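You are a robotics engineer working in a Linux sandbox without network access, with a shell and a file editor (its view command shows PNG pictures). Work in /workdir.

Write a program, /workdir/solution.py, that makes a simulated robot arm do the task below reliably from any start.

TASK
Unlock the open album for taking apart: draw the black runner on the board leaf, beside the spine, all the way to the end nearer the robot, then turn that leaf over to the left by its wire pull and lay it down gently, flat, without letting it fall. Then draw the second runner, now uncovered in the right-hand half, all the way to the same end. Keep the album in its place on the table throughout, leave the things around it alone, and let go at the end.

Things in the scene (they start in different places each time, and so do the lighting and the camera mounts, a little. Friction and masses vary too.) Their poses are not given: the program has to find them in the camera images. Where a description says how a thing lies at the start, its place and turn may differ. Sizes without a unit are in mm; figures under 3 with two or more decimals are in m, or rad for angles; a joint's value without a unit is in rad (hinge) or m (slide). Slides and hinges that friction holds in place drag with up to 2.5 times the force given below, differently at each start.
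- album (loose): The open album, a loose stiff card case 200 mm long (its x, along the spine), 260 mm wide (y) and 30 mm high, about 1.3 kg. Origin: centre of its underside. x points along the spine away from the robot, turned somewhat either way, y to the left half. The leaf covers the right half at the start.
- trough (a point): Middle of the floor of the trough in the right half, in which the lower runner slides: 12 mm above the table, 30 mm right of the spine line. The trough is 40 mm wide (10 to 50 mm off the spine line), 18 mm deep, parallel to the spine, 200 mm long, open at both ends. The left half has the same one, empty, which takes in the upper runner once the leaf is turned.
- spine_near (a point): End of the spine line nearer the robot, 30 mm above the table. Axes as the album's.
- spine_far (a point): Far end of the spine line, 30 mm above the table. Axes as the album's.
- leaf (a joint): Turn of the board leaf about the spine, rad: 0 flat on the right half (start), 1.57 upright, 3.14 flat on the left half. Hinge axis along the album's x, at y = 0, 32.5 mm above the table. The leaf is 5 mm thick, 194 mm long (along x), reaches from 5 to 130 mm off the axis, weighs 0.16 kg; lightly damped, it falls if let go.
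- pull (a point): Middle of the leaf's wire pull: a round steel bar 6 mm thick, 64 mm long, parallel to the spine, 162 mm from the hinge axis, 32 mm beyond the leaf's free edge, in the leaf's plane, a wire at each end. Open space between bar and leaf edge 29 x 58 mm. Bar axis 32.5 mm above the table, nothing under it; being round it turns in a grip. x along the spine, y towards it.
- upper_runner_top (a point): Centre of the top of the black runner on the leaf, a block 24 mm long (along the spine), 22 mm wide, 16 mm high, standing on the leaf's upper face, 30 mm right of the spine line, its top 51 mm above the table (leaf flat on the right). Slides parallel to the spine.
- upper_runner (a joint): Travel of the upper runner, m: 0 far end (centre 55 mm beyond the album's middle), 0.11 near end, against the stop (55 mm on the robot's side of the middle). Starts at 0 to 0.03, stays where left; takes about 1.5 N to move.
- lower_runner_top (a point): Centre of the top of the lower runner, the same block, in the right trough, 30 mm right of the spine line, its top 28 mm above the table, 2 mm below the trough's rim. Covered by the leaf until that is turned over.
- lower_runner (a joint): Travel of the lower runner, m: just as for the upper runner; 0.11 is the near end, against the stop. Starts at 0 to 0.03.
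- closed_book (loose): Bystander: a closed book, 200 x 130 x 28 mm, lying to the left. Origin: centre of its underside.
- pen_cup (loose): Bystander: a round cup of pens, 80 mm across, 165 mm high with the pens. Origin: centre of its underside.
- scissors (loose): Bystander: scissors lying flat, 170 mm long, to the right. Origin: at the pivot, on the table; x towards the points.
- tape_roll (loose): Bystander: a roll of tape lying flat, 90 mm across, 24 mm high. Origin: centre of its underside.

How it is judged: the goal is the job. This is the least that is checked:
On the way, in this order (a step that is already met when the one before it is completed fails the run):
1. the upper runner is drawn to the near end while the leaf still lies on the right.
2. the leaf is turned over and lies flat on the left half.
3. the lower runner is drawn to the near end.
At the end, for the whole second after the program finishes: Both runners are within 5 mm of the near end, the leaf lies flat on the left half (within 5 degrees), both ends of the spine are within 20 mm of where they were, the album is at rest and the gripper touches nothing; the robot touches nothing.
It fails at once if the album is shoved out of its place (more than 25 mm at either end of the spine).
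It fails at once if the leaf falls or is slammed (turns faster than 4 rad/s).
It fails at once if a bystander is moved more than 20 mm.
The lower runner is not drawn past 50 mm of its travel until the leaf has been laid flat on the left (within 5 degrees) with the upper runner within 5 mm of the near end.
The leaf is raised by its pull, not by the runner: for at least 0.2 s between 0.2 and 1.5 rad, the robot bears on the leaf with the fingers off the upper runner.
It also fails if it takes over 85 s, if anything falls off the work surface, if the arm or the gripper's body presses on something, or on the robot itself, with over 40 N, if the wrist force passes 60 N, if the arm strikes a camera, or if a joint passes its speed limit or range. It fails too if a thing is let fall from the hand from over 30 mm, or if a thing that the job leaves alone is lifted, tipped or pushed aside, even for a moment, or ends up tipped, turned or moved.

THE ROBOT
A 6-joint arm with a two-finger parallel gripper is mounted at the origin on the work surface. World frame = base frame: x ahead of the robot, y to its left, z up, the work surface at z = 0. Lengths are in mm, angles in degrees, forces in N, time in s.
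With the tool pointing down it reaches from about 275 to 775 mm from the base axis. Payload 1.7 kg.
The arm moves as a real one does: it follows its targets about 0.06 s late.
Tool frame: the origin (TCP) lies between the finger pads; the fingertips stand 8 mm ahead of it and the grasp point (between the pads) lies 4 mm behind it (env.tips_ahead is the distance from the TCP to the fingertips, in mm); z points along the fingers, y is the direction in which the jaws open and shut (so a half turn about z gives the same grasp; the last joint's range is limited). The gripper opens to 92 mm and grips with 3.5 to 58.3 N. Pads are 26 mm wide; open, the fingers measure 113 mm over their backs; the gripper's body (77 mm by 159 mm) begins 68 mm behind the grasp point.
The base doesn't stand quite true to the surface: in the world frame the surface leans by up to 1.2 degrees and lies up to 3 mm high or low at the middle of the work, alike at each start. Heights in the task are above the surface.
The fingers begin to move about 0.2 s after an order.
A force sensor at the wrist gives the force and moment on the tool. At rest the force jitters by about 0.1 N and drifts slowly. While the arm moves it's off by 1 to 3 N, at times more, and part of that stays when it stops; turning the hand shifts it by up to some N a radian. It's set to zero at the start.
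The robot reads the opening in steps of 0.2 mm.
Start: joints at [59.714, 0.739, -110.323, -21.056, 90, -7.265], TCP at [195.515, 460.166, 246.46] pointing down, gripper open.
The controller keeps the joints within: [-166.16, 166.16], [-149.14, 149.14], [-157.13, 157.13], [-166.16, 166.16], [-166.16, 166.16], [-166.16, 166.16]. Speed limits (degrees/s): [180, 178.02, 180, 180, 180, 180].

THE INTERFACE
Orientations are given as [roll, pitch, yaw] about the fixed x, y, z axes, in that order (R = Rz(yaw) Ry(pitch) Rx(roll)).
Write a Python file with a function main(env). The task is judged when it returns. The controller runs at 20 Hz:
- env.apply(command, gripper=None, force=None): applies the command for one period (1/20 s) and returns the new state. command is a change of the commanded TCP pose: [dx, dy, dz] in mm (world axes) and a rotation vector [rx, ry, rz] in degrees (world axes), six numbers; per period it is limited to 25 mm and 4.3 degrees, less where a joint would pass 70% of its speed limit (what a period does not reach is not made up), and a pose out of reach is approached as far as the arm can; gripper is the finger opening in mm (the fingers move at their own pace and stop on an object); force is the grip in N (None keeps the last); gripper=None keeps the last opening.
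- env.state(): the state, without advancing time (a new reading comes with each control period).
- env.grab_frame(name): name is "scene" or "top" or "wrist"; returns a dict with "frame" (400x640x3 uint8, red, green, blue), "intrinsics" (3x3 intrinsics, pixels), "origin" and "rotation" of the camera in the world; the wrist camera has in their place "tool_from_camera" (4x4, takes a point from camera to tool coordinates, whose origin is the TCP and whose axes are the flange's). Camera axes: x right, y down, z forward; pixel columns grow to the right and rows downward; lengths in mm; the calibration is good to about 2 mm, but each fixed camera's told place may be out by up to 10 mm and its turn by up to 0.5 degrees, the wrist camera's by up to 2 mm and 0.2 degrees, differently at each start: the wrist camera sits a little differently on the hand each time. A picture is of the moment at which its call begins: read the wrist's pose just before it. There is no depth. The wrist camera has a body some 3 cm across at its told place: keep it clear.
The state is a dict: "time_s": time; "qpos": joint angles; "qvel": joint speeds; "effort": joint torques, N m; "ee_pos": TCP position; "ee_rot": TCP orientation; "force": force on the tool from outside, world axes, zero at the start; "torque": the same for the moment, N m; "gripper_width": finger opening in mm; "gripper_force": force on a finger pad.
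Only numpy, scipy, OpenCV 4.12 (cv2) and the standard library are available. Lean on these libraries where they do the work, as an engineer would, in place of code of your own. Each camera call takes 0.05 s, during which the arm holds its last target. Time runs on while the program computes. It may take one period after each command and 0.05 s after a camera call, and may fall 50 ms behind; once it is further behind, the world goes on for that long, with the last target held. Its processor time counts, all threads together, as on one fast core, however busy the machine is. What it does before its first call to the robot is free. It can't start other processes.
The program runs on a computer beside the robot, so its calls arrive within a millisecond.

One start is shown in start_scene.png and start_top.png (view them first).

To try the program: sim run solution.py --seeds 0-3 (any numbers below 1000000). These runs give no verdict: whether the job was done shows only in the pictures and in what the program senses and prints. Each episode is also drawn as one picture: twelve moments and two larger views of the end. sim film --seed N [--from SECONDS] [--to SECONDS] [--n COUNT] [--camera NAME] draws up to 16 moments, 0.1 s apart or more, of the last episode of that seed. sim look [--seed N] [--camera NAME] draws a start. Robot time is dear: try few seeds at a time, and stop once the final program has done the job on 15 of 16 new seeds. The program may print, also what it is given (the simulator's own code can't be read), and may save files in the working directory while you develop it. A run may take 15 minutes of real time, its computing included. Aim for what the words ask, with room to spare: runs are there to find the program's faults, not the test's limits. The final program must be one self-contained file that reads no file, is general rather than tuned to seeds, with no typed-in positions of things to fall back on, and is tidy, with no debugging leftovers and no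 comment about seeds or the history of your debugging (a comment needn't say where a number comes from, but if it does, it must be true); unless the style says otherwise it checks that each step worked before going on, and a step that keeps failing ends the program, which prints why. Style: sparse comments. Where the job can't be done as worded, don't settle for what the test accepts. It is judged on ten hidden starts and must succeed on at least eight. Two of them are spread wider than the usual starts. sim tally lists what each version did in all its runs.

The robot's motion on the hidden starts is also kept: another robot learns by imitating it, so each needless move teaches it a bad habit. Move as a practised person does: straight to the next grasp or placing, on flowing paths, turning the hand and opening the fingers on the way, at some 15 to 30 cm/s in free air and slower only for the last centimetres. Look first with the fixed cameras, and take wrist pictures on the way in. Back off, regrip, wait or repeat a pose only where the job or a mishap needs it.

View /workdir/start_scene.png

View /workdir/start_top.png

```bash
cd /workdir; ls -la; sim --help; sim run --help; sim look --help; sim film --help; nproc; python3 -V
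```

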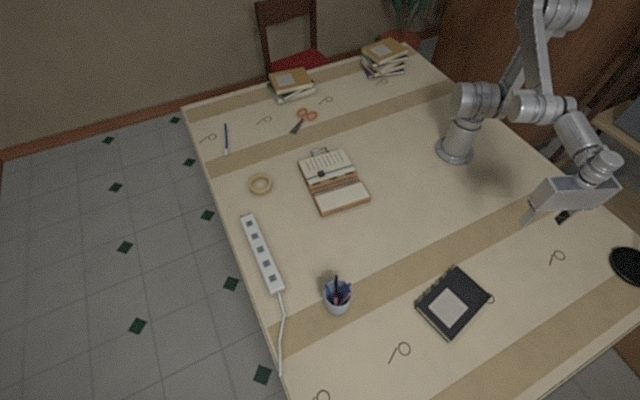

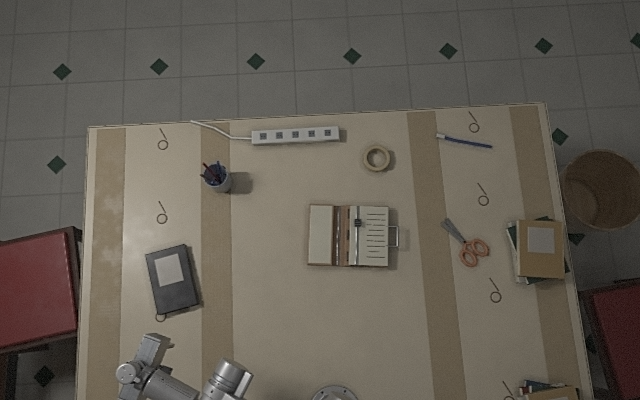

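```text
total 716
drwxr-xr-x  3 agent agent   4096 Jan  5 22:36 .
drwxr-xr-x 23 root  root    4096 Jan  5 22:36 ..
drwxr-xr-x  2 agent agent   4096 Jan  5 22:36 pics
-rw-r--r--  1 agent agent 383797 Jan  1  1970 start_scene.png
-rw-r--r--  1 agent agent 332404 Jan  1  1970 start_top.png
usage: sim [-h] {run,look,film,tally} ...

positional arguments:
  {run,look,film,tally}

options:
  -h, --help            show this help message and exit
usage: sim run [-h] [--seeds SEEDS] [--film] program

positional arguments:
  program

options:
  -h, --help     show this help message and exit
  --seeds SEEDS
  --film
usage: sim look [-h] [--seed SEED] [--camera CAMERA]

options:
  -h, --help       show this help message and exit
  --seed SEED
  --camera CAMERA
usage: sim film [-h] [--seed SEED] [--from START] [--to STOP] [--n N]
                [--camera CAMERA]

options:
  -h, --help       show this help message and exit
  --seed SEED
  --from START
  --to STOP
  --n N
  --camera CAMERA
4
Python 3.13.15
```

```bash
cd /workdir; mkdir -p d; cat > p0.py <<'E'
import numpy as np, pickle, time
def main(env):
    d={n:env.grab_frame(n) for n in ("scene","top","wrist")}
    d['state']=env.state()
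    np.set_printoptions(precision=3,suppress=True)
    for n in ("scene","top","wrist"):
        print(n,{k:np.array(v) for k,v in d[n].items() if k!='frame'})
    print(d['state'],env.tips_ahead, [a for a in dir(env) if a[0]!='_'])
    pickle.dump(d,open('d/s_%d.pkl'%(time.time_ns()),'wb'))
E
sim run p0.py --seeds 0-7 | head -120; ls d pics; sim tally
```

```text
seed 0: ran (1.45 s)
  peaks (forces smoothed over 0.04 s; joint_speed as a share of its limit): {'wrist_N': 0.01, 'joint_speed': 0.0}
  printed:
    scene {'intrinsics': array([[315.933,   0.   , 322.946],
           [  0.   , 315.933, 192.   ],
           [  0.   ,   0.   ,   1.   ]]), 'origin': array([ 906.419,  552.276, 1027.695]), 'rotation': array([-147.148,   -0.434,  153.072])}
    top {'intrinsics': array([[513.567,   0.   , 324.193],
           [  0.   , 513.567, 202.354],
           [  0.   ,   0.   ,   1.   ]]), 'origin': array([ 251.292,  -42.16 , 1667.01 ]), 'rotation': array([-166.524,    1.058,  -91.247])}
    wrist {'intrinsics': array([[362.997,   0.   , 326.838],
           [  0.   , 362.997, 198.376],
           [  0.   ,   0.   ,   1.   ]]), 'tool_from_camera': array([[  -0.001,   -0.962,   -0.273,   76.837],
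           [   1.   ,   -0.001,    0.001,  -25.141],
           [  -0.001,   -0.273,    0.962, -153.655],
           [   0.   ,    0.   ,    0.   ,    1.   ]])}
    {'time_s': 0.15, 'qpos': array([  59.713,    0.762, -110.352,  -21.039,   90.   ,   -7.265]), 'qvel': array([ 0.029, -0.093, -0.142,  0.006,  0.024, -0.04 ]), 'effort': array([  0.108, -18.303,  13.004,  -3.153,  -0.005,  -0.003]), 'ee_pos': array([195.398, 459.958, 245.949]), 'ee_rot': array([-179.99 ,    0.075,   66.978]), 'force': array([-0.011,  0.078, -0.052]), 'torque': array([ 0.012, -0.005, -0.004]), 'gripper_force': 0.0, 'gripper_width': 91.91000000000001} 8.0 ['Unreachable', 'apply', 'grab_frame', 'state', 'tips_ahead']
seed 1: ran (1.45 s)
  peaks (forces smoothed over 0.04 s; joint_speed as a share of its limit): {'wrist_N': 0.01, 'joint_speed': 0.0}
  printed:
    scene {'intrinsics': array([[315.933,   0.   , 322.946],
           [  0.   , 315.933, 192.   ],
           [  0.   ,   0.   ,   1.   ]]), 'origin': array([911.396, 532.692, 985.229]), 'rotation': array([-147.415,   -0.132,  151.705])}
    top {'intrinsics': array([[513.567,   0.   , 324.193],
           [  0.   , 513.567, 202.354],
           [  0.   ,   0.   ,   1.   ]]), 'origin': array([ 228.648,  -30.356, 1684.838]), 'rotation': array([-166.237,    1.631,  -91.873])}
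    wrist {'intrinsics': array([[362.997,   0.   , 326.838],
           [  0.   , 362.997, 198.376],
           [  0.   ,   0.   ,   1.   ]]), 'tool_from_camera': array([[  -0.001,   -0.962,   -0.273,   76.837],
           [   1.   ,   -0.001,    0.001,  -25.141],
           [  -0.001,   -0.273,    0.962, -153.655],
           [   0.   ,    0.   ,    0.   ,    1.   ]])}
    {'time_s': 0.15, 'qpos': array([  59.713,    0.762, -110.353,  -21.039,   90.   ,   -7.265]), 'qvel': array([-0.091, -0.116, -0.037, -0.151, -0.129,  0.086]), 'effort': array([  0.097, -18.309,  13.011,  -3.152,  -0.003,   0.005]), 'ee_pos': array([195.398, 459.956, 245.946]), 'ee_rot': array([-179.991,    0.075,   66.979]), 'force': array([ 0.064,  0.002, -0.003]), 'torque': array([-0.002,  0.004, -0.004]), 'gripper_force': 0.0, 'gripper_width': 91.91000000000001} 8.0 ['Unreachable', 'apply', 'grab_frame', 'state', 'tips_ahead']
seed 2: ran (1.45 s)
  peaks (forces smoothed over 0.04 s; joint_speed as a share of its limit): {'wrist_N': 0.01, 'joint_speed': 0.0}
  printed:
    scene {'intrinsics': array([[315.933,   0.   , 322.946],
           [  0.   , 315.933, 192.   ],
           [  0.   ,   0.   ,   1.   ]]), 'origin': array([ 924.638,  561.937, 1009.841]), 'rotation': array([-146.261,    0.891,  151.899])}
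    top {'intrinsics': array([[513.567,   0.   , 324.193],
           [  0.   , 513.567, 202.354],
           [  0.   ,   0.   ,   1.   ]]), 'origin': array([ 243.477,  -15.469, 1695.01 ]), 'rotation': array([-166.227,    0.839,  -93.649])}
    wrist {'intrinsics': array([[362.997,   0.   , 326.838],
           [  0.   , 362.997, 198.376],
           [  0.   ,   0.   ,   1.   ]]), 'tool_from_camera': array([[  -0.001,   -0.962,   -0.273,   76.836],
           [   1.   ,   -0.001,    0.001,  -25.141],
           [  -0.001,   -0.273,    0.962, -153.656],
           [   0.   ,    0.   ,    0.   ,    1.   ]])}
    {'time_s': 0.15, 'qpos': array([  59.714,    0.763, -110.352,  -21.039,   90.   ,   -7.265]), 'qvel': array([-0.112, -0.06 ,  0.08 , -0.029,  0.089, -0.03 ]), 'effort': array([  0.098, -18.313,  13.007,  -3.157,  -0.006,  -0.006]), 'ee_pos': array([195.396, 459.958, 245.945]), 'ee_rot': array([-179.99 ,    0.075,   66.979]), 'force': array([-0.044,  0.012,  0.02 ]), 'torque': array([ 0.003,  0.002, -0.007]), 'gripper_force': 0.0, 'gripper_width': 91.91000000000001} 8.0 ['Unreachable', 'apply', 'grab_frame', 'state', 'tips_ahead']
seed 3: ran (1.45 s)
  peaks (forces smoothed over 0.04 s; joint_speed as a share of its limit): {'wrist_N': 0.01, 'joint_speed': 0.0}
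  printed:
    scene {'intrinsics': array([[315.933,   0.   , 322.946],
           [  0.   , 315.933, 192.   ],
           [  0.   ,   0.   ,   1.   ]]), 'origin': array([ 925.148,  547.377, 1011.184]), 'rotation': array([-146.621,    0.503,  152.211])}
    top {'intrinsics': array([[513.567,   0.   , 324.193],
           [  0.   , 513.567, 202.354],
           [  0.   ,   0.   ,   1.   ]]), 'origin': array([ 256.041,  -32.019, 1694.952]), 'rotation': array([-167.526,    0.262,  -86.081])}
    wrist {'intrinsics': array([[362.997,   0.   , 326.838],
           [  0.   , 362.997, 198.376],
           [  0.   ,   0.   ,   1.   ]]), 'tool_from_camera': array([[  -0.001,   -0.962,   -0.273,   76.836],
           [   1.   ,   -0.001,    0.001,  -25.141],
           [  -0.001,   -0.273,    0.962, -153.655],
           [   0.   ,    0.   ,    0.   ,    1.   ]])}
    {'time_s': 0.15, 'qpos': array([  59.713,    0.763, -110.352,  -21.039,   90.   ,   -7.265]), 'qvel': array([-0.104,  0.048,  0.048, -0.015,  0.14 , -0.09 ]), 'effort': array([  0.097, -18.31 ,  13.008,  -3.159,  -0.003,   0.002]), 'ee_pos': array([195.396, 459.959, 245.945]), 'ee_rot': array([-179.99 ,    0.075,   66.979]), 'force': array([ 0.017, -0.03 , -0.079]), 'torque': array([-0.002, -0.013,  0.004]), 'gripper_force': 0.0, 'gripper_width': 91.91000000000001} 8.0 ['Unreachable', 'apply', 'grab_frame', 'state', 'tips_ahead']
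seed 4: ran (1.45 s)
  peaks (forces smoothed over 0.04 s; joint_speed as a share of its limit): {'wrist_N': 0.01, 'joint_speed': 0.0}
  printed:
    scene {'intrinsics': array([[315.933,   0.   , 322.946],
           [  0.   , 315.933, 192.   ],
           [  0.   ,   0.   ,   1.   ]]), 'origin': array([ 922.257,  571.197, 1014.59 ]), 'rotation': array([-145.923,    0.213,  150.51 ])}
    top {'intrinsics': array([[513.567,   0.   , 324.193],
           [  0.   , 513.567, 202.354],
           [  0.   ,   0.   ,   1.   ]]), 'origin': array([ 230.507,  -44.064, 1686.285]), 'rotation': array([-166.129,    0.664,  -86.602])}
    wrist {'intrinsics': array([[362.997,   0.   , 326.838],
           [  0.   , 362.997, 198.376],
           [  0.   ,   0.   ,   1.   ]]), 'tool_from_camera': array([[  -0.001,   -0.962,   -0.273,   76.837],
           [   1.   ,   -0.001,    0.001,  -25.142],
           [  -0.001,   -0.273,    0.962, -153.655],
           [   0.   ,    0.   ,    0.   ,    1.   ]])}
    {'time_s': 0.15, 'qpos': array([  59.714,    0.762, -110.352,  -21.039,   90.   ,   -7.265]), 'qvel': array([ 0.142, -0.01 ,  0.178, -0.099,  0.058,  0.045]), 'effort': array([  0.103, -18.308,  13.012,  -3.151,  -0.003,   0.002]), 'ee_pos': array([195.394, 459.959, 245.947]), 'ee_rot': array([-179.99 ,    0.075,   66.979]), 'force': array([ 0.064, -0.01 ,  0.094]), 'torque': array([ 0.005, -0.001,  0.004]), 'gripper_force': 0.0, 'gripper_width': 91.91000000000001} 8.0 ['Unreachable', 'apply', 'grab_frame', 'state', 'tips_ahead']
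seed 5: ran (1.45 s)
  peaks (forces smoothed over 0.04 s; joint_speed as a share of its limit): {'wrist_N': 0.01, 'joint_speed': 0.0}
  printed:
    scene {'intrinsics': array([[315.933,   0.   , 322.946],
           [  0.   , 315.933, 192.   ],
           [  0.   ,   0.   ,   1.   ]]), 'origin': array([ 914.828,  542.846, 1011.844]), 'rotation': array([-146.603,   -0.686,  155.31 ])}
    top {'intrinsics': array([[513.567,   0.   , 324.193],
           [  0.   , 513.567, 202.354],
           [  0.   ,   0.   ,   1.   ]]), 'origin': array([ 240.778,  -19.672, 1675.622]), 'rotation': array([-166.643,    1.118,  -94.419])}
    wrist {'intrinsics': array([[362.997,   0.   , 326.838],
           [  0.   , 362.997, 198.376],
           [  0.   ,   0.   ,   1.   ]]), 'tool_from_camera': array([[  -0.001,   -0.962,   -0.273,   76.836],
           [   1.   ,   -0.001,    0.001,  -25.141],
           [  -0.001,   -0.273,    0.962, -153.656],
           [   0.   ,    0.   ,    0.   ,    1.   ]])}
    {'time_s': 0.15, 'qpos': array([  59.714,    0.762, -110.353,  -21.039,   90.   ,   -7.266]), 'qvel': array([ 0.04 , -0.072, -0.018,  0.12 ,  0.159, -0.046]), 'effort': array([  0.101, -18.311,  13.009,  -3.156,  -0.006,   0.001]), 'ee_pos': array([195.395, 459.959, 245.948]), 'ee_rot': array([-179.99 ,    0.075,   66.979]), 'force': array([-0.095, -0.107,  0.064]), 'torque': array([-0.006, -0.006, -0.003]), 'gripper_force': 0.0, 'gripper_width': 91.91000000000001} 8.0 ['Unreachable', 'apply', 'grab_frame', 'state', 'tips_ahead']
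seed 6: ran (1.45 s)
  peaks (forces smoothed over 0.04 s; joint_speed as a share of its limit): {'wrist_N': 0.01, 'joint_speed': 0.0}
  printed:
    scene {'intrinsics': array([[315.933,   0.   , 322.946],
           [  0.   , 315.933, 192.   ],
           [  0.   ,   0.   ,   1.   ]]), 'origin': array([ 909.109,  549.971, 1019.659]), 'rotation': array([-147.492,    0.207,  152.627])}
    top {'intrinsics': array([[513.567,   0.   , 324.193],
           [  0.   , 513.567, 202.354],
           [  0.   ,   0.   ,   1.   ]]), 'origin': array([ 266.12 ,  -44.753, 1680.773]), 'rotation': array([-167.007,    0.396,  -88.74 ])}
    wrist {'intrinsics': array([[362.997,   0.   , 326.838],
           [  0.   , 362.997, 198.376],
           [  0.   ,   0.   ,   1.   ]]), 'tool_from_camera': array([[  -0.001,   -0.962,   -0.273,   76.837],
           [   1.   ,   -0.001,    0.001,  -25.141],
           [  -0.001,   -0.273,    0.962, -153.655],
           [   0.   ,    0.   ,    0.   ,    1.   ]])}
    {'time_s': 0.15, 'qpos': array([  59.713,    0.762, -110.353,  -21.039,   90.   ,   -7.265]), 'qvel': array([-0.106,  0.068, -0.133,  0.052, -0.074, -0.004]), 'effort': array([  0.102, -18.316,  13.009,  -3.154,  -0.006,  -0.001]), 'ee_pos': array([195.395, 459.957, 245.945]), 'ee_rot': array([-179.99 ,    0.076,   66.978]), 'force': array([ 0.064,  0.028, -0.092]), 'torque': array([-0.006, -0.003,  0.002]), 'gripper_force': 0.0, 'gripper_width': 91.91000000000001} 8.0 ['Unreachable', 'apply', 'grab_frame', 'state', 'tips_ahead']
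seed 7: ran (1.45 s)
  peaks (forces smoothed over 0.04 s; joint_speed as a share of its limit): {'wrist_N': 0.01, 'joint_speed': 0.0}
  printed:
    scene {'intrinsics': array([[315.933,   0.   , 322.946],
           [  0.   , 315.933, 192.   ],
           [  0.   ,   0.   ,   1.   ]]), 'origin': array([900.044, 539.048, 985.861]), 'rotation': array([-146.349,    0.744,  152.561])}
    top {'intrinsics': array([[513.567,   0.   , 324.193],
           [  0.   , 513.567, 202.354],
d:
s_1799188598171321793.pkl
s_1799188598179007854.pkl
s_1799188598186096595.pkl
s_1799188598194632957.pkl
s_1799188600353759335.pkl
s_1799188600374022185.pkl
s_1799188600394225315.pkl
s_1799188600555205625.pkl

pics:
version 1, p0.py: 8 runs, on seeds 0-7; peak wrist force 0 N, highest fall 0 mm, largest shift of a thing to be left alone 0 mm
The program as it stands hasn't run.
```

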